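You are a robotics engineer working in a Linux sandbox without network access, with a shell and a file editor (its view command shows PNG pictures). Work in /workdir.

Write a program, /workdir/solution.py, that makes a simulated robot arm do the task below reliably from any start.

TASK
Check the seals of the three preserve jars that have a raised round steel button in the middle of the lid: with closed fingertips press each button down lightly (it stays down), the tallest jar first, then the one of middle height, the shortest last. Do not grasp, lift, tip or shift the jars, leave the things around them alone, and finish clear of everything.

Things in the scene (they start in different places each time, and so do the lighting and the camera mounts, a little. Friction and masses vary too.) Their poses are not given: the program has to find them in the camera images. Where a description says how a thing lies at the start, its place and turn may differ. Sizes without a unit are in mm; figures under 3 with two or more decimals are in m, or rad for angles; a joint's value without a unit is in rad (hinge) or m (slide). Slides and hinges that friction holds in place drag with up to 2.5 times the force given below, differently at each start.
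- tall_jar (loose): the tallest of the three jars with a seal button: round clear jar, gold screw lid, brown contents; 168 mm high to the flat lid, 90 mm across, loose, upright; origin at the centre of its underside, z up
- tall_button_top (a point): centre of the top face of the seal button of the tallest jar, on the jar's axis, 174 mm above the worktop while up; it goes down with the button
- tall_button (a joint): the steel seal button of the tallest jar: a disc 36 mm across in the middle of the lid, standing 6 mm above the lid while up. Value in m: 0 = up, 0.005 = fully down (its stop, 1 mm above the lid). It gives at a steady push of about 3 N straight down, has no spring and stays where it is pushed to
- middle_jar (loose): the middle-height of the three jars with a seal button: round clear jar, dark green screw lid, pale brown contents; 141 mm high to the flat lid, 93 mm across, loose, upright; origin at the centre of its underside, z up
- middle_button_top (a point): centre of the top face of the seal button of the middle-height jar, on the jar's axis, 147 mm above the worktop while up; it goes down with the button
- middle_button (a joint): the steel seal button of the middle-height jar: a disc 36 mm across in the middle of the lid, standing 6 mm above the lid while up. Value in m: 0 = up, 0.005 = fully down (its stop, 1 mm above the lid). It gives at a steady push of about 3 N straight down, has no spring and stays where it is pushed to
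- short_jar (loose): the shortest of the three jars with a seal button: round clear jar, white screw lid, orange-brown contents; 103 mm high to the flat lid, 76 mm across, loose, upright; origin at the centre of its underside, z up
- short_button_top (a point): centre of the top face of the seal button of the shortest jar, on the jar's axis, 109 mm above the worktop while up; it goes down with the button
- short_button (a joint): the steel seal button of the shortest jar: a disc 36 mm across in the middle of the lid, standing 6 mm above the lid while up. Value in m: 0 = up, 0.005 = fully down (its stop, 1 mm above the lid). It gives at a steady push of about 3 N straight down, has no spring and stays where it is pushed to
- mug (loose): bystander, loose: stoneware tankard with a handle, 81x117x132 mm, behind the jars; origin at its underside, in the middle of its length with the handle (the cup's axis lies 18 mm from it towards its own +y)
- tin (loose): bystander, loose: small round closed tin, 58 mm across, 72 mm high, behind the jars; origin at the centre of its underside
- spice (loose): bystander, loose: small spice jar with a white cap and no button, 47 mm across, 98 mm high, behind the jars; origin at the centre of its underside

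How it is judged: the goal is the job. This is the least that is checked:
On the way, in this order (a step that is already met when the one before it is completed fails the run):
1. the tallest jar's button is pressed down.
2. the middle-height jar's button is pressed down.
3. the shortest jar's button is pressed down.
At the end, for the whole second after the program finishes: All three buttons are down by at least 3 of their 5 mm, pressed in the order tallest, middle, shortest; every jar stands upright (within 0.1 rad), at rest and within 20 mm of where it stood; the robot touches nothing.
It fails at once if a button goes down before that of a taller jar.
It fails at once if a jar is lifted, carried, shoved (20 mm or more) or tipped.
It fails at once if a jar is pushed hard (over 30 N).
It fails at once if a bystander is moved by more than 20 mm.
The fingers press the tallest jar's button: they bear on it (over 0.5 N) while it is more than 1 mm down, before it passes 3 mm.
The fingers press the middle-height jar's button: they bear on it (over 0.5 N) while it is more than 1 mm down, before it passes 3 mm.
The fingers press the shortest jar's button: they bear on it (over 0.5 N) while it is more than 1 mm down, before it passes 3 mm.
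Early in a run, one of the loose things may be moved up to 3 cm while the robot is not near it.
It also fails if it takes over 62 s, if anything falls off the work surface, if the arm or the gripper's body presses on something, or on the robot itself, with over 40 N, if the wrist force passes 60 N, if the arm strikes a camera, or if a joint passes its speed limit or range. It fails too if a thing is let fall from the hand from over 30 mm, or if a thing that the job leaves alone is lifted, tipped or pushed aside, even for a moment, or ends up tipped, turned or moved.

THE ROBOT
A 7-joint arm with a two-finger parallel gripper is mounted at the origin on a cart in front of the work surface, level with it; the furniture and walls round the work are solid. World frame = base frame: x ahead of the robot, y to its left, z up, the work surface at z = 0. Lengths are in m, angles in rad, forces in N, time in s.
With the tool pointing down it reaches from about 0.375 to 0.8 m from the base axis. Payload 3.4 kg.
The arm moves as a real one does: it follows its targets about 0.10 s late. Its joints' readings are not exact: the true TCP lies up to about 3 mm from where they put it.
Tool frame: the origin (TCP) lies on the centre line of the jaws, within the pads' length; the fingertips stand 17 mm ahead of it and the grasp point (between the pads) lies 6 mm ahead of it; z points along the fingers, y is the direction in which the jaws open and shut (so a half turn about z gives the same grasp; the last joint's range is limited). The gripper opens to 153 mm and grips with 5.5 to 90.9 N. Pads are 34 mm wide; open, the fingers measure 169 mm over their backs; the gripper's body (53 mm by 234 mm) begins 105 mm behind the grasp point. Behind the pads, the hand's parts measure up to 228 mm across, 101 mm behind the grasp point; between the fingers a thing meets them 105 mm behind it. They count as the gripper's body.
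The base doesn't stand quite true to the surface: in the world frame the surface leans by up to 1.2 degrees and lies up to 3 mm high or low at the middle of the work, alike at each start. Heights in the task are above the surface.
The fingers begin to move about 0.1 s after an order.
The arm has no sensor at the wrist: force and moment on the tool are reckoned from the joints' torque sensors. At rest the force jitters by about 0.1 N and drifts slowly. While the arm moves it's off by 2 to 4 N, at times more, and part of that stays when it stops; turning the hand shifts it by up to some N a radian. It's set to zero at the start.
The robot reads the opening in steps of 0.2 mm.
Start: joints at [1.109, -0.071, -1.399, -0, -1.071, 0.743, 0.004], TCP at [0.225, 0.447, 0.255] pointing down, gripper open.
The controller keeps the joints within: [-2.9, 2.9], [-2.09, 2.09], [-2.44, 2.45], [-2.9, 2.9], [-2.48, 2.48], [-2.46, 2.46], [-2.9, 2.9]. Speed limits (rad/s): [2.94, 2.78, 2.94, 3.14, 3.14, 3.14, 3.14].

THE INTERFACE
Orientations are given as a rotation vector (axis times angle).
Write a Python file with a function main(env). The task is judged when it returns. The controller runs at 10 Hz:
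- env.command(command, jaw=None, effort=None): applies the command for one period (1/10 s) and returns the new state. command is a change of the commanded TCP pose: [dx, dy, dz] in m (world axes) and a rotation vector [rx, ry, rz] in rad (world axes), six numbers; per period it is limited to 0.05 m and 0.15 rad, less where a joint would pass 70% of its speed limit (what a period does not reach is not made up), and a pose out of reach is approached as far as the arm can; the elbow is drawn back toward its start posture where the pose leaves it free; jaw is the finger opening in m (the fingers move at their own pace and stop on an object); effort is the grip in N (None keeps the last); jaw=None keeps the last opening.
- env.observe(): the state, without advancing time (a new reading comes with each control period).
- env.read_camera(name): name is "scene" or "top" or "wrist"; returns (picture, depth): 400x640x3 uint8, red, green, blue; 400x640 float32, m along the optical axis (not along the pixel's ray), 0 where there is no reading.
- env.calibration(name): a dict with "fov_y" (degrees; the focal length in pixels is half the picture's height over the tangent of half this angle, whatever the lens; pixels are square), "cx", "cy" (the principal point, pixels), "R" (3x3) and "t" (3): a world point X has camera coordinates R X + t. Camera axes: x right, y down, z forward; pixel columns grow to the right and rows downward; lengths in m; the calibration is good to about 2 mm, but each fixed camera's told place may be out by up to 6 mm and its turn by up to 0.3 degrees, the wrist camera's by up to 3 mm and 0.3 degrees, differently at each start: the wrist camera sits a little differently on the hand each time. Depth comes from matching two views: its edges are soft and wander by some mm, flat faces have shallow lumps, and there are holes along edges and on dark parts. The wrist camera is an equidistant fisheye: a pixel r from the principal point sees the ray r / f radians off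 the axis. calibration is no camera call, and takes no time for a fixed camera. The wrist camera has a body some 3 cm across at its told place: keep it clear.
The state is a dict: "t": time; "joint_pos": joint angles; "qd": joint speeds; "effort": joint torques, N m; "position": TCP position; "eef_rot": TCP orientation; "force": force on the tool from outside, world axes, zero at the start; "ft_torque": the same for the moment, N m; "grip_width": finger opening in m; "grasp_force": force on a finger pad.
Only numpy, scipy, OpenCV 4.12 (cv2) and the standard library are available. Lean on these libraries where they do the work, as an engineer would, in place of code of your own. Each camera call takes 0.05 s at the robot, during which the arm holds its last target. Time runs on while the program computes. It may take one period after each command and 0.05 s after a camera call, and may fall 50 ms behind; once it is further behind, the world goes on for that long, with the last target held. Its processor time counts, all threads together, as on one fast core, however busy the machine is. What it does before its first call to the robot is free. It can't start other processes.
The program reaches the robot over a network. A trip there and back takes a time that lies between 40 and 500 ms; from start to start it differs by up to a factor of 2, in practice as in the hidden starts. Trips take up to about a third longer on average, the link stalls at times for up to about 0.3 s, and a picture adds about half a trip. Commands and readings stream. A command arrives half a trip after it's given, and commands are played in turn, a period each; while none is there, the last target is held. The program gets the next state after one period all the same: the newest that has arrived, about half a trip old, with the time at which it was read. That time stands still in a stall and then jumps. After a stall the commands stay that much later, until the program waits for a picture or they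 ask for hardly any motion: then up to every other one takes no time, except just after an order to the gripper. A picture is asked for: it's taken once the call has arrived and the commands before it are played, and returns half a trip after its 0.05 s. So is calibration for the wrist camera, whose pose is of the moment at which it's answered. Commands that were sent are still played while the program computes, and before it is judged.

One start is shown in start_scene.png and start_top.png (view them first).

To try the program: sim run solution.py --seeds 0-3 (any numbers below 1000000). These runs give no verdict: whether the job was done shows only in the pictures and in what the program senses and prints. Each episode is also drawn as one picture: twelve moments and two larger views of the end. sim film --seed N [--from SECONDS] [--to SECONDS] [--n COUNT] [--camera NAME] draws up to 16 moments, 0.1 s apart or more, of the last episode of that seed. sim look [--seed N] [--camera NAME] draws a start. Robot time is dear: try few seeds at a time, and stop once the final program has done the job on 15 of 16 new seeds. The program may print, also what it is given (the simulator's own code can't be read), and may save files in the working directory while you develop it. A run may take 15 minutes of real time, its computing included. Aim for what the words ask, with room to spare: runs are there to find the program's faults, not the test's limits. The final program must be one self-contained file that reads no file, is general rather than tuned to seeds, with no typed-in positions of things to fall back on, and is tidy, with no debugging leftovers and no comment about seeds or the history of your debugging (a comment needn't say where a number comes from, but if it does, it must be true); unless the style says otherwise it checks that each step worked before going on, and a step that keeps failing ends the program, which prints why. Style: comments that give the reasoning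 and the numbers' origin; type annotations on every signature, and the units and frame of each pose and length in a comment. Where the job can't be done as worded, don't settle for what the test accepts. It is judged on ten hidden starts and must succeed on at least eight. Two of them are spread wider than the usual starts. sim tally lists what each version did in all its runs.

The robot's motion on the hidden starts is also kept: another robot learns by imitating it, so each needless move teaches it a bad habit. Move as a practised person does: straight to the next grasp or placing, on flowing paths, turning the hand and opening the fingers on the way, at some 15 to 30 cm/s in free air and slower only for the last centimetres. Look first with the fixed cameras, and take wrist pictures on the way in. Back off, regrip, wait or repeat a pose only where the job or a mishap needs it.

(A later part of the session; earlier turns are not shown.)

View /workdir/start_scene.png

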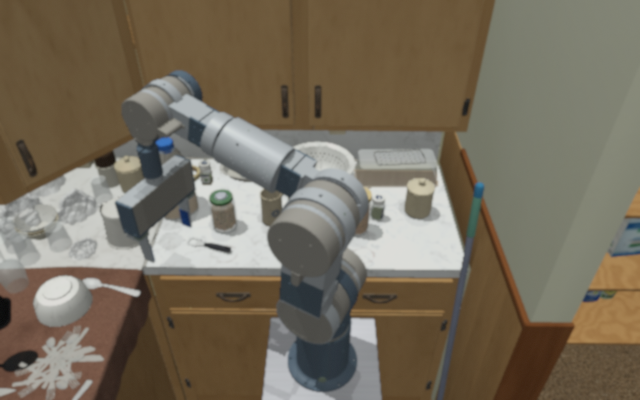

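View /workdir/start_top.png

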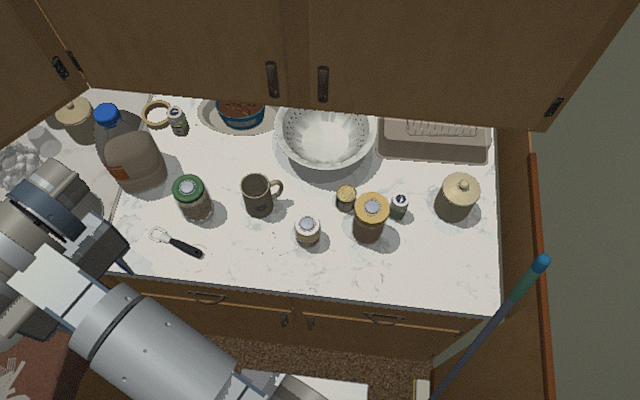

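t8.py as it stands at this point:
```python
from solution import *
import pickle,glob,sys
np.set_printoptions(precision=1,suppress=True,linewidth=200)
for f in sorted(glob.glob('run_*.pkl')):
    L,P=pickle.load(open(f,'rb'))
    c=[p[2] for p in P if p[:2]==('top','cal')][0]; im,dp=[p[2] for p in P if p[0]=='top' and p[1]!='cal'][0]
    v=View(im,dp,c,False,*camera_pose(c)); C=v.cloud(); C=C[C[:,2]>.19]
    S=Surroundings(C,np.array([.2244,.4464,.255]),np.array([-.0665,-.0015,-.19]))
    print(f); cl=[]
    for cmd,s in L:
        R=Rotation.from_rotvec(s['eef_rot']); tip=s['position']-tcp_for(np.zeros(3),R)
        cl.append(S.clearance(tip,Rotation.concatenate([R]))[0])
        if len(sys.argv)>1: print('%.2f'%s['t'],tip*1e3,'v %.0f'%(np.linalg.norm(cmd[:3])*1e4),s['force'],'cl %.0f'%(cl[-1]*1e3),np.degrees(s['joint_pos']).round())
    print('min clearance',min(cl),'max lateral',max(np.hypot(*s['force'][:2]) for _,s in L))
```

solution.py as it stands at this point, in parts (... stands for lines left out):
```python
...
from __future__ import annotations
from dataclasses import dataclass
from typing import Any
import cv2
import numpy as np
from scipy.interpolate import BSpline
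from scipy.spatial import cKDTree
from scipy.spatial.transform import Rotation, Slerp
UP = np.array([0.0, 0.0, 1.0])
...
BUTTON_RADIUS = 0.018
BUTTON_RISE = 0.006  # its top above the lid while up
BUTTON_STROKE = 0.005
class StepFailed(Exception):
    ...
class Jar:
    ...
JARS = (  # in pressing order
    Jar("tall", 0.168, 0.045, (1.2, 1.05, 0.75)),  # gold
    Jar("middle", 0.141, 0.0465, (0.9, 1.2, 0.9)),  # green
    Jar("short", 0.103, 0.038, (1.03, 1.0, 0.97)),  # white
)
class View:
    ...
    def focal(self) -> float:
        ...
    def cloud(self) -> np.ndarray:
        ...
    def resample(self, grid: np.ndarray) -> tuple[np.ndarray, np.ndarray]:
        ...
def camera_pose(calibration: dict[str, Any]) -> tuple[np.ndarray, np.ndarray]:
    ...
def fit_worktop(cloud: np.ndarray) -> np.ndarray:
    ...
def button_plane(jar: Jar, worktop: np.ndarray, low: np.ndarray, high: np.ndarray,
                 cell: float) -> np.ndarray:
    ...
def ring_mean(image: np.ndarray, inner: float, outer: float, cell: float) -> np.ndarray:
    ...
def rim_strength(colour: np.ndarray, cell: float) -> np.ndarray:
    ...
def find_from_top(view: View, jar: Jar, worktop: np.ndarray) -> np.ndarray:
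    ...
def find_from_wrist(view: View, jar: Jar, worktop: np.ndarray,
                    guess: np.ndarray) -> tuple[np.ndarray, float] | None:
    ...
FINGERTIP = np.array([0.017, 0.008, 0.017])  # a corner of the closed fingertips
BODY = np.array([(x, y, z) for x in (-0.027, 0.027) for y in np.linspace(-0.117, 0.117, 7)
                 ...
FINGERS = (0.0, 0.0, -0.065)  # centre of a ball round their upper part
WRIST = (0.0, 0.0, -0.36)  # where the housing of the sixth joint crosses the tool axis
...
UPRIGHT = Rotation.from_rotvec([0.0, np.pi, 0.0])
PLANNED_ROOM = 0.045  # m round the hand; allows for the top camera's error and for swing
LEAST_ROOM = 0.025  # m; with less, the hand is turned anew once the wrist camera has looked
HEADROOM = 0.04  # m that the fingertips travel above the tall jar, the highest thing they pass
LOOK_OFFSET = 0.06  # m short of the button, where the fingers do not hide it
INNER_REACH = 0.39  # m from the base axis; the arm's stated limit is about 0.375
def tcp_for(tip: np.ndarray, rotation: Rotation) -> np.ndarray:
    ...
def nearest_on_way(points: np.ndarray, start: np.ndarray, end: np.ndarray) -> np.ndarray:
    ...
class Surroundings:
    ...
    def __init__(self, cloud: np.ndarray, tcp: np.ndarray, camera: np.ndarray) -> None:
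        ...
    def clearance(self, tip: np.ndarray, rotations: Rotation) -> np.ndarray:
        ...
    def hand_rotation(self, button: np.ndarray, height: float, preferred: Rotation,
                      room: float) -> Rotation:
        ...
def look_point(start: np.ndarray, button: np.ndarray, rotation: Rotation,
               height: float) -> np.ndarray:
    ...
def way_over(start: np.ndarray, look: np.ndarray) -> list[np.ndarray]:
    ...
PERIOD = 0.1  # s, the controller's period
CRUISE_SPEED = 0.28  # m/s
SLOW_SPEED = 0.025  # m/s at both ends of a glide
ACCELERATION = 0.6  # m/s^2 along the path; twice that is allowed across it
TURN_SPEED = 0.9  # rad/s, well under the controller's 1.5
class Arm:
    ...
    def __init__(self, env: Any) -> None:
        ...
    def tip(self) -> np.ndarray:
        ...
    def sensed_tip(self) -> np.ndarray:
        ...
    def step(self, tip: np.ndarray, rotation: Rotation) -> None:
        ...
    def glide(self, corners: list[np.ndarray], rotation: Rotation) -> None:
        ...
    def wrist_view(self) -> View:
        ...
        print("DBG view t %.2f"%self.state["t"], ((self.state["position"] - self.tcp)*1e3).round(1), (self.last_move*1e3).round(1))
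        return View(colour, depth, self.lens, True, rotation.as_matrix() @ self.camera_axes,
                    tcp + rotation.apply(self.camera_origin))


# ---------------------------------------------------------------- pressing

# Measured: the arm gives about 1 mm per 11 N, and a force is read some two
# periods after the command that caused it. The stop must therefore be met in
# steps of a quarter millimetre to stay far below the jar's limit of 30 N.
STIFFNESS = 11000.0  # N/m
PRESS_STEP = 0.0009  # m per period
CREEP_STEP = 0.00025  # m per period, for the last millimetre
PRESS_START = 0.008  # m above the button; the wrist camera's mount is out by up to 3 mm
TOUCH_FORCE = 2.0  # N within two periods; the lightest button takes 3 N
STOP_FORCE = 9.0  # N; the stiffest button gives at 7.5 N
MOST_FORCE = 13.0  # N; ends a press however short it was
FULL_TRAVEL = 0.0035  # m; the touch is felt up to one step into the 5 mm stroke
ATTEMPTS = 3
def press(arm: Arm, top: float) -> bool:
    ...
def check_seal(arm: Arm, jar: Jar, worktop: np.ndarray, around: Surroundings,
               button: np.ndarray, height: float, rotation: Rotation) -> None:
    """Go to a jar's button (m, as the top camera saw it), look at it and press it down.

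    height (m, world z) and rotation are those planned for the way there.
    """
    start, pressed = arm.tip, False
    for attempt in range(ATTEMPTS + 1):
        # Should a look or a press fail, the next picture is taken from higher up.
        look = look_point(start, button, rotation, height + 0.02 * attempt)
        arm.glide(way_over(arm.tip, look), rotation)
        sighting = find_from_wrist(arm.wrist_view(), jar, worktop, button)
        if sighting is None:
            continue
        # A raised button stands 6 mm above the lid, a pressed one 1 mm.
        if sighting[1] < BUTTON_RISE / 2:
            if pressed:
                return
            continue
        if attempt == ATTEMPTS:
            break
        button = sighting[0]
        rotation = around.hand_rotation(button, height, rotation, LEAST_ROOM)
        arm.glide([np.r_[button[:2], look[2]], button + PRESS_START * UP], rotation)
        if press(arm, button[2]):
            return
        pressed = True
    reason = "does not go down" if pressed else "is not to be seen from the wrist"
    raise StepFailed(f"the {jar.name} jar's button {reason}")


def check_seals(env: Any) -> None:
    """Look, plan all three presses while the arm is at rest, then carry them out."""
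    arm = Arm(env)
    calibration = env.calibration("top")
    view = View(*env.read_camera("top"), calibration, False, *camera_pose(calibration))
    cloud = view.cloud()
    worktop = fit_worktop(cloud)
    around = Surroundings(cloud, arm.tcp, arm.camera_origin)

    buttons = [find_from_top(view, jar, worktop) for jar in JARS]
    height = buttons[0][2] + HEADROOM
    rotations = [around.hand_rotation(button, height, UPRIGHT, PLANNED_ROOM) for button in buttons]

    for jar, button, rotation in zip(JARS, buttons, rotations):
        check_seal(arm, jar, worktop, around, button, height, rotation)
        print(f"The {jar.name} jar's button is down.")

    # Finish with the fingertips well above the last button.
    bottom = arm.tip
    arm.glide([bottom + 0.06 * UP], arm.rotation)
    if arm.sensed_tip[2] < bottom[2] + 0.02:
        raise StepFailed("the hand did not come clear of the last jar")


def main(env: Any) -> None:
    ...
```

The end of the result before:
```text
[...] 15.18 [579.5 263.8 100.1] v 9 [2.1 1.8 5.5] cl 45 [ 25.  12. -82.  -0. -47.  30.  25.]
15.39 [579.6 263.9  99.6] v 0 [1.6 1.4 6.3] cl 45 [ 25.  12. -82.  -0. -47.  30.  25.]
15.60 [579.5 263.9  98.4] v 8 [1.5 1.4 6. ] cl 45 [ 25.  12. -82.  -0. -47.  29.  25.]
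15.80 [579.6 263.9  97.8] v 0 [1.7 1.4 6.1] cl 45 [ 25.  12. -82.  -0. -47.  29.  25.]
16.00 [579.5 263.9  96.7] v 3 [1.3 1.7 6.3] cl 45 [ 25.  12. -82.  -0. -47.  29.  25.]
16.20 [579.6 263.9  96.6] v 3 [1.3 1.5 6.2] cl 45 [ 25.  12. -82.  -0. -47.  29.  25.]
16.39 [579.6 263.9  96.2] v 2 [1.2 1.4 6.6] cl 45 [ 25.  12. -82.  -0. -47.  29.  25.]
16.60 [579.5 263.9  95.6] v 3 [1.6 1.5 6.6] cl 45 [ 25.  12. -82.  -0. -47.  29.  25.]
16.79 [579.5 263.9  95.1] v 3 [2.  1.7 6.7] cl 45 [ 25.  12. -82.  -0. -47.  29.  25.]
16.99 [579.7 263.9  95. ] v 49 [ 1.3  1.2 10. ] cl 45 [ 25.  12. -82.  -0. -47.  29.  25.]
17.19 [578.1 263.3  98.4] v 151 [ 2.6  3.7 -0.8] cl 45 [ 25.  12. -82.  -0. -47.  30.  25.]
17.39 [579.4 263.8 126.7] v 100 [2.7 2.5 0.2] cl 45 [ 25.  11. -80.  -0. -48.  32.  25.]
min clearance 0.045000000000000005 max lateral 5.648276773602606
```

```bash
cd /workdir; python3 - <<'E'
import re
s=open('solution.py').read()
s=''.join(l for l in s.splitlines(True) if 'DBG' not in l)
a=s.index("# Measured: the arm gives"); b=s.index("def check_seals(")
s=s[:a]+'''# Measured: against the stop the force grows by about 11 N per commanded mm,
# and it is read some two periods after the command. The stop must therefore
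# be met in small steps to stay far below the jar's limit of 30 N.
PRESS_START = 0.007  # m above the button; the wrist camera's mount is out by up to 3 mm
PRESS_STEP = 0.001  # m per period, onto the button and through most of its stroke
CREEP_STEP = 0.00025  # m per period, onto the stop
GIVE = 0.0005  # m; half of what the arm was measured to yield under a button's drag
MOST_LEAD = 0.0035  # m of command beyond the reading: less than the stroke, however late that is
TOUCH_FORCE = 2.0  # N within two periods; the lightest button takes 3 N
STOP_FORCE = 9.0  # N; the stiffest button gives at 7.5 N
MOST_FORCE = 13.0  # N; ends a press however short it was
FULL_TRAVEL = 0.0035  # m; the touch is felt up to one step into the 5 mm stroke
ATTEMPTS = 3


def press(arm: Arm, top: float) -> float:
    """Push straight down on a button whose top was seen at a height (m, world z).

    Returns the travel (m) from the first touch to the stop; 0 if no stop was felt.
    """
    forces = [arm.state["force"][2]] * 2
    touch = None  # m, world z of the fingertips when they met the button
    unloaded = 0.0  # N, the reading just before that: its offset shifts with every move
    read_at = None
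    for _ in range(80):
        if arm.state["t"] == read_at:
            arm.step(arm.tip, arm.rotation)  # the link has stalled: do not push blind
            continue
        read_at, height, force = arm.state["t"], arm.sensed_tip[2], arm.state["force"][2]
        if touch is None and height < top + 0.005 and force - min(forces[-2:]) > TOUCH_FORCE:
            touch, unloaded = height, min(forces[-2:])
        elif force - unloaded < TOUCH_FORCE / 2:
            touch = None  # a real button would still be pushing back
        forces.append(force)

        # Down to here the stop cannot be met, even if the button was seen 3 mm too low.
        safe = top - 0.002
        if touch is None:
            if height < top - BUTTON_RISE - 0.005:
                break  # below where even the lid could be
            step = max(PRESS_STEP, 0.3 * (arm.tip[2] - safe))
        else:
            load, travel = force - unloaded, touch - height
            if load > MOST_FORCE or (load > STOP_FORCE and travel > FULL_TRAVEL):
                return travel
            step = np.clip(arm.tip[2] - (touch - BUTTON_STROKE - GIVE), CREEP_STEP, PRESS_STEP)
        allowed = arm.tip[2] - min(height - MOST_LEAD, safe)
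        arm.step(arm.tip - UP * np.clip(allowed, 0.0, step), arm.rotation)
    return 0.0


def check_seal(arm: Arm, jar: Jar, worktop: np.ndarray, around: Surroundings,
               guess: np.ndarray, height: float, rotation: Rotation) -> None:
    """Go to a jar's button, look at it and press it down.

    guess (m) is where the top camera saw it; height (m, world z) and rotation
    are those planned for the way there.
    """
    start, button, pressed = arm.tip, guess, False
    for attempt in range(ATTEMPTS + 1):  # the last round only looks at the last press's result
        # Should a look or a press fail, the next picture is taken from higher up.
        look = look_point(start, button, rotation, height + 0.02 * attempt)
        arm.glide(way_over(arm.tip, look), rotation)
        sighting = find_from_wrist(arm.wrist_view(), jar, worktop, button)
        if sighting is None:
            continue
        centre, rise = sighting
        if rise < BUTTON_RISE / 2:  # a raised button stands 6 mm above the lid, a pressed one 1 mm
            if pressed:
                print(f"The {jar.name} jar's button is seen to be down.")
                return
        elif attempt < ATTEMPTS:
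            button, pressed = centre, True
            rotation = around.hand_rotation(button, height, rotation, LEAST_ROOM)
            arm.glide([np.r_[button[:2], look[2]], button + PRESS_START * UP], rotation)
            travel = press(arm, button[2])
            if travel > FULL_TRAVEL:
                print(f"The {jar.name} jar's button went down {travel * 1000:.1f} mm to its stop, "
                      f"{np.linalg.norm(button - guess) * 1000:.0f} mm from where first seen.")
                return
    # Stopping here also keeps the next button from going down out of turn.
    if pressed:
        withdraw(arm, height)
        raise StepFailed(f"the {jar.name} jar's button does not go down")
    raise StepFailed(f"the wrist camera does not show the {jar.name} jar's button")


def withdraw(arm: Arm, height: float) -> None:
    """Raise the fingertips to a height (m, world z), and check that they are clear."""
    if arm.tip[2] < height:
        arm.glide([np.r_[arm.tip[:2], height]], arm.rotation)
    for _ in range(10):
        if arm.sensed_tip[2] > height - HEADROOM:
            return
        arm.step(arm.tip, arm.rotation)
    raise StepFailed("the hand did not come clear of the jars")


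'''+s[b:]
a=s.index('''        print(f"The {jar.name} jar's button is down.")'''); b=s.index("\n\ndef main(")
s=s[:a]+"    withdraw(arm, height)\n"+s[b:]
# the last round of check_seal ends at a look point, already clear of the jars
s=s.replace('''    if pressed:
        withdraw(arm, height)
        raise''','''    if pressed:
        raise''')
s=s.replace('''    if arm.tip[2] < height:
        arm.glide([np.r_[arm.tip[:2], height]], arm.rotation)
''','''    arm.glide([np.r_[arm.tip[:2], height]], arm.rotation)
''')
open('solution.py','w').write(s)
E
cat > fault.py <<'E'

_fw=find_from_wrist; _ft=find_from_top; _pr=press; n={}
def find_from_top(v,j,w):
    b=_ft(v,j,w)
    return b+{'tall':(.03,0,0),'middle':(0,-.03,0),'short':(0.0,.03,0)}[j.name]
def find_from_wrist(v,j,w,g):
    r=_fw(v,j,w,g); n[j.name]=n.get(j.name,0)+1
    print(j.name,n[j.name],r)
    if j.name=='tall' and n[j.name]==1: return None
    if j.name=='middle' and n[j.name]==1: return r[0]+(0,.031,0),r[1]
    return r
def press(a,t):
    r=_pr(a,t); print('press',r,a.state['t'])
    return 0.0 if n.get('short')==1 else r
E
cat solution.py fault.py > dev.py; sim run dev.py --seeds 3; rm -f run_*.pkl; cat solution.py wrap.py > dev.py; sim run dev.py --seeds 1,16
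```

```text
seed 3: ran (21.44 s, 0.14 s of it while the program computed)
  peaks (forces smoothed over 0.04 s; joint_speed as a share of its limit): {'wrist_N': 25.89, 'joint_speed': 0.21}
  printed:
    tall 1 (array([ 0.54438082, -0.07422167,  0.17045424]), 0.0052766352891922)
    tall 2 (array([ 0.54620467, -0.07439113,  0.1737737 ]), 0.005242191255092621)
    press 0.004533394339310881 6.15
    The tall jar's button went down 4.5 mm to its stop, 30 mm from where first seen.
    middle 1 (array([ 0.48568977, -0.22864953,  0.14515375]), 0.005383273586630821)
    press 7.121754785988088e-05 9.6833
    middle 2 (array([ 0.48887126, -0.2298159 ,  0.14638772]), 0.005256365984678268)
    press 0.004671907441565648 13.6
    The middle jar's button went down 4.7 mm to its stop, 35 mm from where first seen.
    short 1 (array([0.52336775, 0.18726478, 0.10127026]), 0.005766228772699833)
    press 0.004314273487267678 18.1083
    short 2 (array([0.5262274 , 0.17517576, 0.09731716]), 0.0013645906001329422)
    The short jar's button is seen to be down.
seed 3 drawn, picture: /workdir/pics/film_18_3.png
1 run
seed 1: ran (17.36 s, 0.25 s of it while the program computed)
  peaks (forces smoothed over 0.04 s; joint_speed as a share of its limit): {'wrist_N': 10.62, 'joint_speed': 0.28}
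  printed:
    The tall jar's button went down 4.8 mm to its stop, 5 mm from where first seen.
    The middle jar's button went down 6.7 mm to its stop, 6 mm from where first seen.
    The short jar's button went down 5.0 mm to its stop, 6 mm from where first seen.
seed 16: ran (18.06 s, 0.19 s of it while the program computed)
  peaks (forces smoothed over 0.04 s; joint_speed as a share of its limit): {'wrist_N': 12.11, 'joint_speed': 0.24}
  printed:
    The tall jar's button went down 5.0 mm to its stop, 2 mm from where first seen.
    The middle jar's button went down 5.3 mm to its stop, 2 mm from where first seen.
    The short jar's button went down 5.2 mm to its stop, 9 mm from where first seen.
seed 1 drawn, picture: /workdir/pics/film_20_1.png
seed 16 drawn, picture: /workdir/pics/film_20_16.png
2 run
```

```bash
cd /workdir; python3 t8.py v | awk '/run|min/ || ($1>2.3 && $1<15.7)' | cut -c1-75 | head -135; python3 t8.py
```

```text
run_1799214945_1660.pkl
2.39 [447.8 128.2 209.8] v 53 [-2.3  1.8 -0.5] cl 45 [ 16. -10. -88.  -0. -
2.70 [457.4 116.9 209. ] v 48 [-4.4  2.  -0.8] cl 45 [ 15.  -9. -88.  -0. -
2.80 [457.6 116.8 209.1] v 99 [-4.9  2.9 -1.2] cl 45 [ 15.  -9. -87.  -0. -
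2.90 [460.2 113.3 209.2] v 149 [-5.8  2.8 -0.7] cl 45 [ 14.  -8. -87.  -0. 
3.00 [466.2 104.7 208.8] v 187 [-4.8  1.6 -0.3] cl 45 [ 13.  -8. -87.  -0. 
3.10 [475.2  91.8 206.8] v 148 [-5.   2.2  0.3] cl 45 [ 11.  -7. -86.  -0. 
3.18 [483.4  79.6 202.7] v 98 [-3.6  0.7  0.9] cl 45 [ 10.  -6. -86.  -0. -
3.29 [491.3  67.8 193.4] v 48 [-2.8 -0.4  0.9] cl 45 [  8.  -5. -86.  -0. -
3.40 [493.8  63.7 183.1] v 27 [-3.9  0.1  1. ] cl 45 [  8.  -4. -87.  -0. -
3.50 [493.5  63.8 177.2] v 19 [-2.5  1.3 -0.6] cl 45 [  8.  -4. -87.  -0. -
3.60 [493.4  64.4 175. ] v 13 [-1.8  1.8 -0.2] cl 45 [  8.  -4. -88.  -0. -
3.70 [493.5  64.7 174.5] v 10 [-2.5  1.5 -0.9] cl 45 [  8.  -4. -88.  -0. -
3.80 [493.5  64.8 173.7] v 10 [-2.8  2.5 -1.3] cl 45 [  8.  -4. -88.  -0. -
3.88 [493.4  64.8 172.8] v 10 [-3.1  2.2 -0.8] cl 45 [  8.  -4. -88.  -0. -
4.00 [493.3  64.8 171.6] v 1 [-3.3  2.1 -0.4] cl 45 [  8.  -4. -88.  -0. -6
4.10 [493.3  64.8 170.6] v 10 [-3.3  2.5 -1.1] cl 45 [  8.  -4. -88.  -0. -
4.20 [493.4  64.8 170. ] v 10 [-3.3  2.  -0.7] cl 45 [  8.  -4. -88.  -0. -
4.30 [493.5  64.8 169.3] v 8 [-4.1  2.6  3.2] cl 45 [  8.  -4. -88.  -0. -6
4.40 [493.5  64.7 168.4] v 7 [-4.8  2.8  2.8] cl 45 [  8.  -4. -88.  -0. -6
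4.50 [493.5  64.7 167.4] v 9 [-4.3  2.1  2.9] cl 45 [  8.  -4. -88.  -0. -6
4.60 [493.6  64.7 166.5] v 10 [-4.5  2.6  2.9] cl 45 [  8.  -4. -88.   0. -
4.70 [493.6  64.7 165.6] v 3 [-4.8  2.7  3.2] cl 45 [  8.  -4. -89.   0. -6
4.80 [493.6  64.6 164.7] v 3 [-3.7  3.3  3.6] cl 45 [  8.  -4. -89.   0. -6
4.89 [493.6  64.6 164.4] v 3 [-4.6  3.3  9.3] cl 45 [  8.  -4. -89.   0. -6
5.00 [493.6  64.6 164.4] v 54 [-4.9  3.1  9.4] cl 45 [  8.  -4. -89.   0. -
5.10 [493.6  64.6 164.6] v 115 [-4.7  2.7  1.8] cl 45 [  8.  -4. -89.   0. 
5.19 [493.7  63.6 167.2] v 174 [-3.5  1.8 -0.8] cl 45 [  8.  -4. -88.  -0. 
5.30 [493.   60.5 178.6] v 231 [-4.   2.  -1.2] cl 45 [  8.  -5. -87.  -1. 
5.39 [491.1  53.5 193.1] v 272 [-2.3  2.4  0.2] cl 45 [  7.  -5. -87.  -1. 
5.49 [487.6  36.2 206.6] v 271 [-2.9  2.8  0.6] cl 45 [  6.  -7. -87.  -2. 
5.60 [481.9   8.9 212.8] v 268 [-5.2  2.8  0.5] cl 45 [  4. -10. -88.  -4. 
5.69 [474.9 -16.1 212.5] v 267 [-2.8  1.6  0.5] cl 45 [  2. -12. -90.  -5. 
5.80 [466.3 -45.1 211.2] v 267 [-2.6  0.5 -0.8] cl 45 [  0. -15. -93.  -6. 
5.89 [459.7 -69.3 211.1] v 267 [-3.3  2.6 -0.1] cl 45 [ -2. -18. -96.  -7. 
5.99 [452.8 -95.6 211.3] v 267 [-4.6  1.5  0.8] cl 45 [ -4. -21. -98.  -7. 
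6.10 [ 445.3 -124.2  211.4] v 267 [-3.5  2.5 -1.3] cl 45 [  -7.  -24. -101.
6.20 [ 438.2 -150.5  211.4] v 268 [-4.8  3.3  0.2] cl 45 [ -10.  -27. -103.
6.30 [ 431.  -177.5  211.5] v 265 [-4.1  2.7 -0.4] cl 45 [ -14.  -29. -105.
6.40 [ 423.5 -203.7  211.3] v 221 [-4.5  2.4  1.2] cl 45 [ -18.  -31. -107.
6.50 [ 416.2 -229.1  211.2] v 164 [-2.1  0.5  0.5] cl 45 [ -22.  -33. -109.
6.60 [ 410.  -251.1  211.1] v 108 [-2.5  1.1  0.1] cl 45 [ -26.  -34. -109.
6.70 [ 405.3 -267.5  211.1] v 53 [-4.6  1.   1. ] cl 45 [ -29.  -34. -110. 
6.99 [ 402.1 -282.9  210.8] v 53 [-1.7  2.5  0.7] cl 45 [ -32.  -34. -111. 
7.09 [ 403.9 -282.7  210.2] v 110 [-3.3  1.7  0.3] cl 45 [ -32.  -34. -111.
7.18 [ 408.1 -285.6  209.5] v 167 [-5.   2.5 -0.2] cl 45 [ -32.  -33. -110.
7.29 [ 416.7 -294.8  209. ] v 223 [-5.1  1.9  0.9] cl 45 [ -33.  -31. -109.
7.38 [ 427.5 -306.6  208.1] v 265 [-4.5  0.8  1. ] cl 45 [ -33.  -28. -107.
7.49 [ 444.2 -324.6  204.7] v 222 [-4.8  3.3  2.1] cl 45 [ -34.  -24. -105.
7.59 [ 460.7 -342.6  196.9] v 165 [-1.9  1.2  1.2] cl 45 [ -35.  -20. -103.
7.69 [ 472.2 -355.7  184.1] v 109 [-2.2  1.2  1.2] cl 45 [ -36.  -16. -101.
7.79 [ 477.5 -361.8  169.8] v 53 [-1.8  0.6  1.2] cl 42 [ -36.  -14. -102. 
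7.88 [ 478.  -362.6  160.4] v 27 [-2.2  0.5 -0. ] cl 41 [ -36.  -14. -102. 
7.99 [ 477.4 -362.1  153.8] v 19 [-1.9 -0.2  1.7] cl 39 [ -36.  -14. -103. 
8.09 [ 478.1 -362.9  152.9] v 13 [-2.6  0.5  2.3] cl 39 [ -36.  -14. -103. 
8.18 [ 479.  -363.7  153.2] v 10 [-2.2  1.   2.4] cl 39 [ -36.  -14. -103. 
8.28 [ 479.3 -364.1  152.3] v 9 [-3.2  0.9  2.4] cl 39 [ -36.  -14. -103.  
8.39 [ 478.8 -364.   150.2] v 3 [-3.3  0.7  2.1] cl 38 [ -36.  -14. -104.  
8.49 [ 478.4 -363.8  148.4] v 3 [-3.3  0.7  2. ] cl 37 [ -36.  -14. -104.  
8.58 [ 478.4 -363.7  147.8] v 3 [-3.6  0.8  1.9] cl 37 [ -36.  -14. -104.  
8.69 [ 478.5 -363.8  147.8] v 3 [-3.8  0.8  2.1] cl 37 [ -36.  -14. -104.  
8.79 [ 478.6 -363.9  147.6] v 3 [-3.8  1.2  2.1] cl 37 [ -36.  -14. -104.  
8.89 [ 478.5 -363.9  147.2] v 3 [-4.   1.   2.5] cl 37 [ -36.  -14. -104.  
8.99 [ 478.5 -363.9  146.9] v 3 [-4.1  1.2  2.6] cl 37 [ -36.  -14. -104.  
9.09 [ 478.6 -363.9  146.8] v 3 [-4.1  1.   3.3] cl 37 [ -36.  -14. -104.  
9.18 [ 478.6 -363.9  146.6] v 3 [-4.3  1.   4.4] cl 37 [ -36.  -14. -104.  
9.29 [ 478.6 -363.9  146.4] v 3 [-5.1  1.9  5.9] cl 37 [ -36.  -14. -104.  
9.39 [ 478.7 -364.   146.3] v 3 [-5.6  2.2  7.4] cl 37 [ -36.  -14. -104.  
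9.49 [ 478.8 -364.   146.2] v 3 [-5.5  2.2  8.4] cl 37 [ -36.  -14. -104.  
9.59 [ 479.  -364.2  146.2] v 3 [-5.6  2.7  9.2] cl 37 [ -36.  -14. -104.  
9.69 [ 479.  -364.2  146. ] v 53 [-5.4  2.7  9.4] cl 37 [ -36.  -14. -104. 
9.79 [ 479.  -364.2  146.1] v 111 [-5.2  1.8  6.4] cl 37 [ -36.  -14. -104.
9.88 [ 477.4 -363.   147.9] v 168 [-4.4  1.  -0.8] cl 37 [ -36.  -14. -104.
9.99 [ 476.3 -361.3  158. ] v 216 [-4.5 -0.2 -3.2] cl 39 [ -36.  -14. -102.
10.07 [ 477.7 -358.6  172.6] v 235 [-2.6 -0.8 -0.7] cl 44 [ -36.  -14. -101
10.19 [ 481.  -347.6  196.2] v 269 [-1.6 -0.3  0.9] cl 45 [-34. -15. -99.  
10.29 [ 484.5 -328.3  210. ] v 271 [-3.  -0.6  1.3] cl 45 [-32. -16. -98.  
10.39 [ 487.2 -301.4  214.1] v 270 [-3.3 -0.5  1.1] cl 45 [-29. -17. -98.  
10.49 [ 489.  -272.4  213.1] v 270 [-2.8  1.3  1.7] cl 45 [-25. -17. -98.  
10.59 [ 491.  -244.2  211.8] v 270 [-2.4 -0.5 -0. ] cl 45 [-22. -18. -98.  
10.69 [ 493.1 -216.5  211.1] v 269 [-3.8  0.  -1. ] cl 45 [-19. -18. -98.  
10.79 [ 495.7 -189.1  211.6] v 269 [-2.6 -0.1  1.2] cl 45 [-15. -18. -97.  
10.88 [ 498.2 -164.   211.9] v 269 [-1.5 -0.5 -0.4] cl 45 [-13. -17. -97.  
10.99 [ 500.9 -134.3  211.9] v 270 [-2.2  0.8  0.1] cl 45 [ -9. -16. -96.  
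11.08 [ 503.1 -109.8  212. ] v 270 [-3.6  0.1  0. ] cl 45 [ -7. -16. -95.  
11.19 [505.7 -80.1 211.9] v 271 [-3.2 -0.4  0.7] cl 45 [ -4. -14. -94.  -6.
11.29 [508.1 -52.7 211.8] v 274 [-3.1 -1.7 -1. ] cl 45 [ -1. -13. -92.  -5.
11.39 [510.  -25.3 211.6] v 278 [-2.4 -0.3  0.7] cl 45 [  1. -12. -91.  -5.
11.49 [512.5   2.1 211.6] v 283 [-2.3 -1.  -0.1] cl 45 [  4. -10. -90.  -4.
11.59 [515.   29.4 211.6] v 289 [-3.3 -0.   0.2] cl 45 [  6.  -9. -88.  -3.
11.68 [517.2  54.5 211.6] v 292 [-4.1 -1.4 -0.8] cl 45 [  8.  -7. -87.  -3.
11.79 [519.9  84.1 211.6] v 292 [-4.3 -1.   0.1] cl 45 [ 11.  -6. -85.  -2.
11.88 [522.1 109.2 211.6] v 284 [-2.2 -0.  -0.9] cl 45 [ 13.  -4. -84.  -2.
11.99 [524.7 138.8 211.5] v 235 [-3.5 -0.3 -1.4] cl 45 [ 16.  -2. -82.  -1.
12.09 [527.1 165.5 211.5] v 173 [-3.5 -0.2  0.8] cl 45 [ 18.   0. -80.  -1.
12.19 [529.  188.5 211.4] v 104 [-3.2  1.4 -0.5] cl 45 [ 20.   2. -78.  -0.
12.29 [530.5 205.7 211.3] v 67 [-3.7  0.6  1.6] cl 45 [ 21.   3. -77.   0. 
12.58 [531.2 222.2 209.4] v 54 [-3.7 -0.   1.9] cl 45 [ 22.   5. -76.   0. 
12.70 [531.6 222.9 209.4] v 113 [-4.6 -0.2  1.9] cl 45 [ 23.   5. -76.   0.
12.80 [534.9 228.3 209.1] v 171 [-5.4 -0.8 -0. ] cl 45 [ 23.   6. -75.   0.
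12.90 [541.8 238.9 207.5] v 229 [-2.8 -0.2 -0.4] cl 45 [ 24.   7. -73.   0.
13.00 [551.3 253.3 201.5] v 270 [-3.5 -2.6  1.9] cl 45 [ 25.  10. -72.   0.
13.10 [560.9 268.6 187.1] v 230 [-4.1  0.9  1.5] cl 45 [ 25.  12. -71.   0.
13.20 [567.1 279.6 164. ] v 172 [-4.1  1.8  1.5] cl 45 [ 26.  14. -71.   0.
13.30 [568.  283.4 139.8] v 113 [-3.   1.7 -0.2] cl 45 [ 26.  16. -72.   0.
13.40 [566.9 283.3 121.6] v 54 [-3.1 -1.   0.1] cl 45 [ 26.  16. -74.   0. 
13.50 [567.1 283.3 112. ] v 27 [-3.2  1.6  1.1] cl 45 [ 26.  16. -74.   0. 
13.60 [568.6 283.9 108.9] v 19 [-3.   0.4  0.2] cl 45 [ 26.  17. -75.   0. 
13.70 [569.9 284.5 107.7] v 13 [-3.3  0.7  0. ] cl 45 [ 26.  17. -75.   0. 
13.78 [570.2 284.6 106.4] v 10 [-3.   1.  -0.8] cl 45 [ 26.  17. -75.  -0. 
13.90 [569.8 284.4 104.1] v 10 [-3.5  1.8 -1.1] cl 45 [ 26.  17. -75.  -0. 
14.00 [569.4 284.2 102.3] v 10 [-3.1  1.4 -0.6] cl 45 [ 26.  17. -75.  -0. 
14.10 [569.3 284.3 101.1] v 4 [-3.4  1.5 -0.2] cl 45 [ 26.  17. -75.  -0. -
14.20 [569.3 284.4 100.3] v 10 [-3.2  1.   3.5] cl 45 [ 27.  17. -75.  -0. 
14.30 [569.4 284.4 100. ] v 10 [-4.   0.7  3.7] cl 45 [ 27.  17. -75.  -0. 
14.39 [569.5 284.4  99.2] v 4 [-4.4  0.2  3.8] cl 44 [ 27.  17. -75.  -0. -
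14.50 [569.4 284.5  98. ] v 7 [-3.9  0.8  3.3] cl 44 [ 27.  17. -75.  -0. -
14.59 [569.4 284.4  97.2] v 10 [-3.   1.2  3.3] cl 44 [ 27.  17. -75.  -0. 
14.69 [569.4 284.5  96.6] v 3 [-3.1  1.   3.6] cl 44 [ 27.  17. -75.  -0. -
14.79 [569.4 284.4  95.8] v 3 [-2.7  0.7  3.7] cl 44 [ 27.  17. -75.  -0. -
14.90 [569.4 284.5  95.3] v 3 [-3.1  1.   7.2] cl 44 [ 27.  17. -76.  -0. -
15.00 [569.4 284.5  95.3] v 3 [-3.7  0.4  7.3] cl 44 [ 27.  17. -76.  -0. -
15.10 [569.4 284.4  95.3] v 3 [-4.5 -0.1  8.8] cl 44 [ 27.  17. -76.  -0. -
15.19 [569.5 284.4  95.2] v 55 [-5.1 -0.3 10.4] cl 44 [ 27.  17. -76.  -0. 
15.30 [569.5 284.5  95.3] v 114 [-4.5  0.6  6.9] cl 44 [ 27.  17. -75.  -0.
15.40 [568.2 283.9  97.6] v 173 [-3.3  1.5 -2.4] cl 44 [ 27.  17. -75.  -0.
15.50 [567.2 283.6 107.8] v 233 [-2.4 -0.5 -3.2] cl 45 [ 27.  17. -74.  -0.
15.53 [567.4 283.6 113.4] v 233 [-3.5  0.7 -3.2] cl 45 [ 27.  17. -74.  -0.
min clearance 0.03669602451921809 max lateral 6.438232764965008
run_1799214949_1661.pkl
2.34 [386.9  81.4 221.1] v 273 [-2.9  0.8  0.3] cl 45 [ 12. -22. -96.   0. 
2.45 [398.   54.1 219.8] v 273 [-4.   1.8  0.8] cl 45 [  8. -20. -95.   0. 
2.53 [406.4  33.  218.9] v 269 [-3.   0.4 -1.2] cl 45 [  5. -19. -95.   0. 
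2.65 [417.9   3.5 217.6] v 224 [-2.9  0.5 -0.6] cl 45 [  1. -18. -94.   0. 
2.74 [426.8 -19.5 216.5] v 167 [-2.2 -0.5 -0.1] cl 45 [ -2. -16. -93.   0. 
run_1799214945_1660.pkl
min clearance 0.03669602451921809 max lateral 6.438232764965008
run_1799214949_1661.pkl
min clearance 0.04138036389280951 max lateral 6.8110348268813485
```

```bash
cd /workdir; python3 - <<'E'
s=open('solution.py').read()
a=s.index("PRESS_START = "); b=s.index("def check_seal(")
s=s[:a]+'''PRESS_START = 0.007  # m above the button; the wrist camera's mount is out by up to 3 mm
PRESS_STEP = 0.001  # m per period, onto the button and through most of its stroke
CREEP_STEP = 0.00025  # m per period, onto the stop
GIVE = 0.0005  # m; half of what the arm was measured to yield under a button's drag
MOST_LEAD = 0.0035  # m of command beyond the reading: less than the stroke, however late that is
TOUCH_FORCE = 2.0  # N within two periods; the lightest button takes 3 N
STOP_FORCE = 10.5  # N; the stiffest button's 7.5 N, and 3 N for the reading's drift
LEAST_DRAG = 1.5  # N; half of what the lightest button takes
ATTEMPTS = 3


def loads(readings: np.ndarray) -> tuple[float, float]:
    """The force now and the drag over the stroke before it (N), net of the reading's offset.

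    readings has a row of fingertip height (m, world z) and upward force (N) per period.
    """
    above, force = readings[:, 0] - readings[-1, 0], readings[:, 1]
    # The offset shifts with every move, so it is taken from the latest readings
    # more than a stroke higher up, where the fingertips cannot have been touching.
    free = force[above > BUTTON_STROKE + 0.0012][-3:]
    if not len(free):
        free = force[:1]
    stroke = force[(above > 0.0005) & (above < BUTTON_STROKE - 0.001)]
    drag = np.median(stroke) - np.median(free) if len(stroke) else 0.0
    return float(force[-1] - free.max()), float(drag)


def press(arm: Arm, top: float) -> float:
    """Push straight down to the stop of a button whose top was seen at a height (m, world z).

    Returns the drag (N) over the stroke that led to the stop, or 0 if none was met.
    Fingertips that land on the bare lid meet a stop too, but no drag before it.
    """
    safe = top - 0.002  # m; above the stop even if the button was seen 3 mm too low
    readings: list[tuple[float, float]] = []
    touch = None  # m, world z; it only sets the pace, because drift can mimic a touch
    read_at = None
    for _ in range(100):
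        if arm.state["t"] == read_at:
            arm.step(arm.tip, arm.rotation)  # the link has stalled: do not push blind
            continue
        read_at, height, force = arm.state["t"], arm.sensed_tip[2], arm.state["force"][2]
        readings.append((height, force))
        load, drag = loads(np.array(readings))
        if load > STOP_FORCE:
            return drag
        if height < top - BUTTON_RISE - 0.005:
            break  # below where even the lid could be

        jump = force - min(earlier for _, earlier in readings[-3:])
        if touch is None and height < top + 0.0035 and jump > TOUCH_FORCE:
            touch = height
        if touch is not None:
            step = np.clip(arm.tip[2] - (touch - BUTTON_STROKE - GIVE), CREEP_STEP, PRESS_STEP)
        elif height > top - 0.003:
            step = max(PRESS_STEP, 0.3 * (arm.tip[2] - safe))
        else:
            step = PRESS_STEP / 2  # the touch is overdue, so what comes next may be rigid
        allowed = arm.tip[2] - min(height - MOST_LEAD, safe)
        arm.step(arm.tip - UP * np.clip(allowed, 0.0, step), arm.rotation)
    return 0.0


'''+s[b:]
a=s.index("            travel = press("); b=s.index("                return\n    # Stopping")
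s=s[:a]+'''            drag = press(arm, button[2])
            if drag > LEAST_DRAG:
                print(f"The {jar.name} jar's button gave at {drag:.1f} N and stopped "
                      f"{(button[2] - arm.sensed_tip[2]) * 1000:.1f} mm below its seen top, "
                      f"{np.linalg.norm(button - guess) * 1000:.0f} mm from the first estimate.")
'''+s[b:]
open('solution.py','w').write(s)
E
cat > verify.py <<'E'

_cs=check_seal; done=[]
def check_seal(arm,jar,worktop,around,guess,height,rotation):
    start=arm.tip
    _cs(arm,jar,worktop,around,guess,height,rotation); done.append((jar,arm.tip,arm.rotation,start))
    if len(done)==3:
        for j,b,r,st in done[::-1]:
            arm.glide(way_over(arm.tip,look_point(st,b,r,height)),r)
            print('VERIFY',j.name,'rise mm',round(find_from_wrist(arm.wrist_view(),j,worktop,b)[1]*1e3,1))
def withdraw(a,h): pass
E
rm -f run_*; cat solution.py verify.py wrap.py > dev.py; sim run dev.py --seeds 1,2,9
```

```text
seed 1: ran (24.17 s, 0.25 s of it while the program computed)
  peaks (forces smoothed over 0.04 s; joint_speed as a share of its limit): {'wrist_N': 14.09, 'joint_speed': 0.28}
  printed:
    The tall jar's button gave at 3.7 N and stopped 6.9 mm below its seen top, 5 mm from the first estimate.
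    The middle jar's button gave at 7.3 N and stopped 7.3 mm below its seen top, 6 mm from the first estimate.
    The short jar's button gave at 3.5 N and stopped 6.4 mm below its seen top, 7 mm from the first estimate.
    VERIFY short rise mm 1.3
    VERIFY middle rise mm 1.1
    VERIFY tall rise mm 0.7
seed 2: ran (17.64 s, 0.15 s of it while the program computed)
  peaks (forces smoothed over 0.04 s; joint_speed as a share of its limit): {'wrist_N': 14.59, 'joint_speed': 0.19}
  printed:
    The tall jar's button gave at 4.9 N and stopped 5.0 mm below its seen top, 10 mm from the first estimate.
    The middle jar's button gave at 4.2 N and stopped 4.5 mm below its seen top, 12 mm from the first estimate.
    The short jar's button gave at 6.0 N and stopped 5.6 mm below its seen top, 6 mm from the first estimate.
    VERIFY short rise mm 1.3
    VERIFY middle rise mm 0.7
    VERIFY tall rise mm 0.5
seed 9: ran (21.59 s, 0.28 s of it while the program computed)
  peaks (forces smoothed over 0.04 s; joint_speed as a share of its limit): {'wrist_N': 14.21, 'joint_speed': 0.23}
  printed:
    The tall jar's button gave at 6.2 N and stopped 6.1 mm below its seen top, 9 mm from the first estimate.
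    The middle jar's button gave at 7.0 N and stopped 5.1 mm below its seen top, 12 mm from the first estimate.
    The short jar's button gave at 6.1 N and stopped 6.1 mm below its seen top, 9 mm from the first estimate.
    VERIFY short rise mm 1.5
    VERIFY middle rise mm 0.7
    VERIFY tall rise mm 0.7
seed 1 drawn, picture: /workdir/pics/film_23_1.png
seed 2 drawn, picture: /workdir/pics/film_23_2.png
seed 9 drawn, picture: /workdir/pics/film_23_9.png
3 run
```

```bash
cd /workdir; cat > t9.py <<'E'
from solution import *
import pickle
d=pickle.load(open('c0.pkl','rb')); (im,dp),c=d['top']
v=View(im,dp,c,False,*camera_pose(c)); C=v.cloud(); C=C[(C[:,2]>.19)]
class E:
    def observe(s): return d['s']
    def calibration(s,n): return d['wrist'][1]
    def command(s,c,**k): s.log.append(c); return d['s']
rng=np.random.default_rng(0); res=[]
for it in range(120):
    e=E(); e.log=[]; arm=Arm(e); S=Surroundings(C,arm.tcp,arm.camera_origin)
    while 1:
        xy=np.c_[rng.uniform(.40,.67,3),rng.uniform(-.37,.37,3)]
        if min(np.linalg.norm(xy[i]-xy[i-1]) for i in range(3))>.11 and np.linalg.norm(xy-(.66,-.355),axis=1).min()>.11: break
    B=[np.r_[p,j.height+.003] for p,j in zip(xy,JARS)]; h=B[0][2]+HEADROOM
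    cl=[]; st=arm.step
    def step(t,r): st(t,r); cl.append((S.clearance(t,Rotation.concatenate([r]))[0],np.hypot(*t[:2]),*t))
    arm.step=step
    for b in B:
        R=S.hand_rotation(b,h,UPRIGHT,PLANNED_ROOM); l=look_point(arm.tip,b,R,h); arm.glide(way_over(arm.tip,l),R)
        a=rng.uniform(0,7); b=b+(it%2)*.03*np.array([np.cos(a),np.sin(a),0])
        R=S.hand_rotation(b,h,R,LEAST_ROOM); arm.glide([np.r_[b[:2],h],b+PRESS_START*UP],R); arm.step(b-.005*UP,R); e.log.pop()
    arm.glide([np.r_[arm.tip[:2],h]],arm.rotation)
    cl=np.array(cl); L=np.array(e.log); k=cl[:,0].argmin()
    res.append((cl[k,0],cl[:,1].min(),np.linalg.norm(L[:,:3],axis=1).max(),np.linalg.norm(L[:,3:],axis=1).max(),*cl[k,2:],it%2))
res=np.array(res); np.set_printoptions(precision=3,suppress=True); print(res[np.argsort(res[:,0])[:8]]); print(res.min(0),res.max(0))
E
python3 t9.py; cat solution.py | sed -n 135,330p; awk 'length>100' solution.py
```

```text
[[ 0.017  0.383  0.029  0.087  0.496 -0.354  0.156  1.   ]
 [ 0.018  0.42   0.028  0.072  0.625  0.141  0.211  0.   ]
 [ 0.018  0.45   0.028  0.083  0.697  0.152  0.211  1.   ]
 [ 0.02   0.389  0.028  0.069  0.597 -0.131  0.178  1.   ]
 [ 0.02   0.39   0.028  0.043  0.626  0.153  0.211  0.   ]
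 [ 0.021  0.39   0.028  0.064  0.643  0.227  0.173  1.   ]
 [ 0.021  0.485  0.027  0.086  0.582  0.005  0.206  1.   ]
 [ 0.022  0.457  0.029  0.076  0.652  0.     0.211  1.   ]]
[ 0.017  0.373  0.026  0.043  0.226 -0.395  0.113  0.   ] [0.045 0.501 0.031 0.089 0.697 0.446 0.238 1.   ]
    ring = ((distance >= inner) & (distance <= outer)).astype(np.float32)
    return cv2.filter2D(image.astype(np.float32), -1, ring / ring.sum())


def rim_strength(colour: np.ndarray, cell: float) -> np.ndarray:
    """How clearly a button-sized circular edge surrounds each cell (size in m)."""
    # The logarithm gives an edge the same strength in light and in shadow.
    log = np.log(colour + 0.05)
    slope = cv2.Sobel(log, -1, 1, 0) + 1j * cv2.Sobel(log, -1, 0, 1)
    # Squaring doubles an edge's angle, so it does not matter which side is
    # darker. The root keeps a strong stray edge from outvoting a faint circle.
    edge = (slope ** 2).sum(axis=-1)
    edge /= np.abs(edge) ** 0.75 + 1e-6
    reach = int(np.ceil(BUTTON_RADIUS / cell)) + 1
    rows, cols = np.mgrid[-reach:reach + 1, -reach:reach + 1]
    ring = np.abs(np.hypot(rows, cols) * cell - BUTTON_RADIUS) < 0.002
    radial = ring * np.exp(2j * np.arctan2(rows, cols)) / ring.sum()
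    return (cv2.filter2D(edge.real.copy(), -1, radial.real.copy())
            + cv2.filter2D(edge.imag.copy(), -1, radial.imag.copy()))


def find_from_top(view: View, jar: Jar, worktop: np.ndarray) -> np.ndarray:
    """Centre of the top of a jar's button (m, world frame), anywhere within reach.

    From this far, depth gives the jar's height and colour the button's outline.
    """
    cell = 0.0025  # m, about one pixel at the height of the lids
    grid = button_plane(jar, worktop, np.array([0.33, -0.5]), np.array([0.8, 0.5]), cell)
    colour, above = view.resample(grid)

    # The jars' heights differ by 27 mm or more, so +-12 mm tells them apart.
    # Depth edges wander by up to 10 mm here; only the lid's middle is asked for.
    level = np.abs(above + BUTTON_RISE / 2) < 0.012
    filled = ring_mean(level, 0.0, BUTTON_RADIUS + 0.006, cell)

    # The button is bright all over, unlike the two other round things at the
    # short jar's height: the spice jar's printed cap and the inside of the mug.
    face = (0.0, BUTTON_RADIUS - 0.004)
    grey = colour.mean(axis=-1)
    mean = ring_mean(grey, *face, cell)
    spread = np.sqrt(np.maximum(ring_mean(grey ** 2, *face, cell) - mean ** 2, 0.0))
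    bright = np.clip((mean - spread) / np.median(grey), 0.0, 1.0)

    # The lid's colour is judged against the grey button, which cancels the
    # lighting; it must be nearer to this jar's lid than to the other two.
    tint = (ring_mean(colour, BUTTON_RADIUS + 0.005, jar.radius - 0.008, cell)
            / (ring_mean(colour, *face, cell) + 0.01))
    tint /= tint.mean(axis=-1, keepdims=True) + 1e-6
    nearest = np.argmin([((tint - other.tint) ** 2).sum(axis=-1) for other in JARS], axis=0)

    score = np.clip(rim_strength(colour, cell), 0.0, 1.0) * filled ** 2 * bright
    score[nearest != JARS.index(jar)] = 0.0
    best = np.unravel_index(np.argmax(score), score.shape)
    if score[best] < 0.12:
        raise StepFailed(f"the top camera does not show the {jar.name} jar's button")
    return grid[best]


def find_from_wrist(view: View, jar: Jar, worktop: np.ndarray,
                    guess: np.ndarray) -> tuple[np.ndarray, float] | None:
    """The most raised disc on a jar's lid near a guess (m, world frame).

    Returns the centre of its top (m, world frame) and how far it stands above
    the lid (m), or None if the lid is not in view. Only depth is used: from
    this near it resolves the button, while the hand's shadow spoils the colours.
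    """
    cell = 0.001
    grid = button_plane(jar, worktop, guess[:2] - 0.08, guess[:2] + 0.08, cell)
    above = view.resample(grid)[1]
    # The jar may have been moved by 30 mm, and the top camera is out by up to
    # 15 mm sideways and 10 mm in height. No other jar's button can be this near.
    near = np.linalg.norm(grid - guess, axis=-1) < 0.05
    on_lid = near & (np.abs(above + BUTTON_RISE) < 0.018)
    if not on_lid.any():
        return None
    level = np.abs(above - np.median(above[on_lid])) < 0.01  # leaves out the fingers, too
    above = np.where(level, above, 0.0)

    # The disc and the ring of lid round it each keep 2 mm off the soft edge between them.
    face, lid = (0.0, BUTTON_RADIUS - 0.002), (BUTTON_RADIUS + 0.002, BUTTON_RADIUS + 0.008)
    face_seen, lid_seen = ring_mean(level, *face, cell), ring_mean(level, *lid, cell)
    seen = near & (face_seen > 0.6) & (lid_seen > 0.5)
    if not seen.any():
        return None
    rise = (ring_mean(above, *face, cell) / (face_seen + 1e-6)
            - ring_mean(above, *lid, cell) / (lid_seen + 1e-6))
    best = np.unravel_index(np.argmax(np.where(seen, rise, -np.inf)), rise.shape)

    # Slide the grid point along its ray to the height measured on the disc.
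    middle = level & (np.linalg.norm(grid - grid[best], axis=-1) < face[1])
    ray = grid[best] - view.origin
    return grid[best] + ray * np.median(above[middle]) / ray[2], float(rise[best])


# ---------------------------------------------------------------- planning

# The hand in the tool frame (m). Widths are from the task description; the
# body's far end and the wrist housing were measured in the depth pictures.
FINGERTIP = np.array([0.017, 0.008, 0.017])  # a corner of the closed fingertips
BODY = np.array([(x, y, z) for x in (-0.027, 0.027) for y in np.linspace(-0.117, 0.117, 7)
                 for z in (-0.095, -0.155, -0.215)])
FINGERS = (0.0, 0.0, -0.065)  # centre of a ball round their upper part
WRIST = (0.0, 0.0, -0.36)  # where the housing of the sixth joint crosses the tool axis

# Fingers down and jaws along the counter, so that the wide body lies parallel
# to the cupboards and the wrist camera is on the far side of the fingers.
UPRIGHT = Rotation.from_rotvec([0.0, np.pi, 0.0])

PLANNED_ROOM = 0.045  # m round the hand; allows for the top camera's error and for swing
LEAST_ROOM = 0.025  # m; with less, the hand is turned anew once the wrist camera has looked
HEADROOM = 0.04  # m that the fingertips travel above the tall jar, the highest thing they pass
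LOOK_OFFSET = 0.06  # m short of the button, where the fingers do not hide it
INNER_REACH = 0.39  # m from the base axis; the arm's stated limit is about 0.375


def tcp_for(tip: np.ndarray, rotation: Rotation) -> np.ndarray:
    """TCP position (m) that puts the lowest part of the fingertips at a point (m)."""
    # Held upright they touch with their middle; from some 5 degrees of lean, with an edge.
    return tip - rotation.apply(FINGERTIP * np.tanh(rotation.inv().apply(-UP) / 0.05))


def nearest_on_way(points: np.ndarray, start: np.ndarray, end: np.ndarray) -> np.ndarray:
    """For each point, the place on a straight way that is nearest from above (all m)."""
    way = end - start
    along = (points - start)[..., :2] @ way[:2] / (way[:2] @ way[:2] + 1e-9)
    return start + np.clip(along, 0.0, 1.0)[..., None] * way


class Surroundings:
    """What stands on and round the worktop, as the top camera saw it."""

    def __init__(self, cloud: np.ndarray, tcp: np.ndarray, camera: np.ndarray) -> None:
        """cloud, and tcp at the time of the picture: m, world frame. camera: m, tool frame."""
        points = cloud[cloud[:, 2] > 0.04][::3]
        # The arm lies in the upright plane from the base to the TCP, and no
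        # part of it is more than 0.17 m from there.
        from_arm = (points - nearest_on_way(points, np.zeros(3), tcp))[:, :2]
        self.tree = cKDTree(points[np.linalg.norm(from_arm, axis=1) > 0.17], balanced_tree=False)
        # The hand as balls: centres in the tool frame, and radii (m).
        self.centres = np.vstack([BODY, FINGERS, camera, WRIST, WRIST, WRIST])
        self.radii = np.r_[np.zeros(len(BODY)), 0.03, 0.02, 0.055, 0.055, 0.055]

    def clearance(self, tip: np.ndarray, rotations: Rotation) -> np.ndarray:
        """Room (m) round the hand for each of some orientations, fingertips at tip (m)."""
        centres = (tcp_for(tip, rotations)[:, None]
                   + self.centres @ rotations.as_matrix().transpose(0, 2, 1))
        # The housing juts out 125 mm to the arm's right, however the hand is turned.
        centres[:, -2:] += np.outer((0.045, 0.09), np.cross(tip, UP) / np.hypot(*tip[:2]))
        far = PLANNED_ROOM + self.radii.max()
        distance = self.tree.query(centres, distance_upper_bound=far)[0]
        return (np.minimum(distance, far) - self.radii).min(axis=1)

    def hand_rotation(self, button: np.ndarray, height: float, preferred: Rotation,
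                      room: float) -> Rotation:
        """The orientation nearest the preferred one that leaves room (m) round the hand.

        It must suit the button (m) and the way down to it from a height (m, world z).
        The hand may turn about its axis and lean back towards the base, which
        draws the wrist and its camera away from the cupboards and the wall.
        """
        tips = (button, np.r_[button[:2], height])
        if all(self.clearance(tip, Rotation.concatenate([preferred]))[0] >= room for tip in tips):
            return preferred
        right = np.cross(button, UP) / np.hypot(*button[:2])
        leans, turns = np.radians(np.mgrid[0:36:5, -45:46:15]).reshape(2, -1, 1)
        options = Rotation.from_rotvec(leans * right) * Rotation.from_rotvec(turns * UP) * UPRIGHT
        clearance = np.min([self.clearance(tip, options) for tip in tips], axis=0)
        # A centimetre of missing room weighs as much as a quarter radian of turning.
        cost = (options * preferred.inv()).magnitude() + 25 * np.maximum(room - clearance, 0.0)
        best = int(np.argmin(cost))
        if clearance[best] < 0.005:
            raise StepFailed(f"no room for the hand at {button.round(3)}")
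        return options[best]


def look_point(start: np.ndarray, button: np.ndarray, rotation: Rotation,
               height: float) -> np.ndarray:
    """Fingertip position (m) for the wrist picture on the way from start to a button (m).

    It lies at the given height (m, world z).
    """
    # The hand hides what lies on its +x side, so the button is kept at least
    # 15 mm on the camera's side, and otherwise in the direction of travel.
    heading = rotation.inv().apply(np.r_[(button - start)[:2], 0.0])[:2]
    x = min(heading[0] / (np.linalg.norm(heading) + 1e-9), -0.25)
    aside = LOOK_OFFSET * np.array([x, np.copysign(np.sqrt(1 - x * x), heading[1]), 0.0])
    tip = button - rotation.apply(aside) - tcp_for(np.zeros(3), rotation)
    axis = rotation.apply(UP)
    return tip + axis * (height - tip[2]) / axis[2]


def way_over(start: np.ndarray, look: np.ndarray) -> list[np.ndarray]:
    """Corners (m) of the fingertips' way from start to a look point (m)."""
    corners = []
    if start[2] < look[2]:
        # Straight up off the button, then bending over within 12 cm.
        """Move the fingertips by way of some corners (m), rounding them off and turning the hand."""
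```

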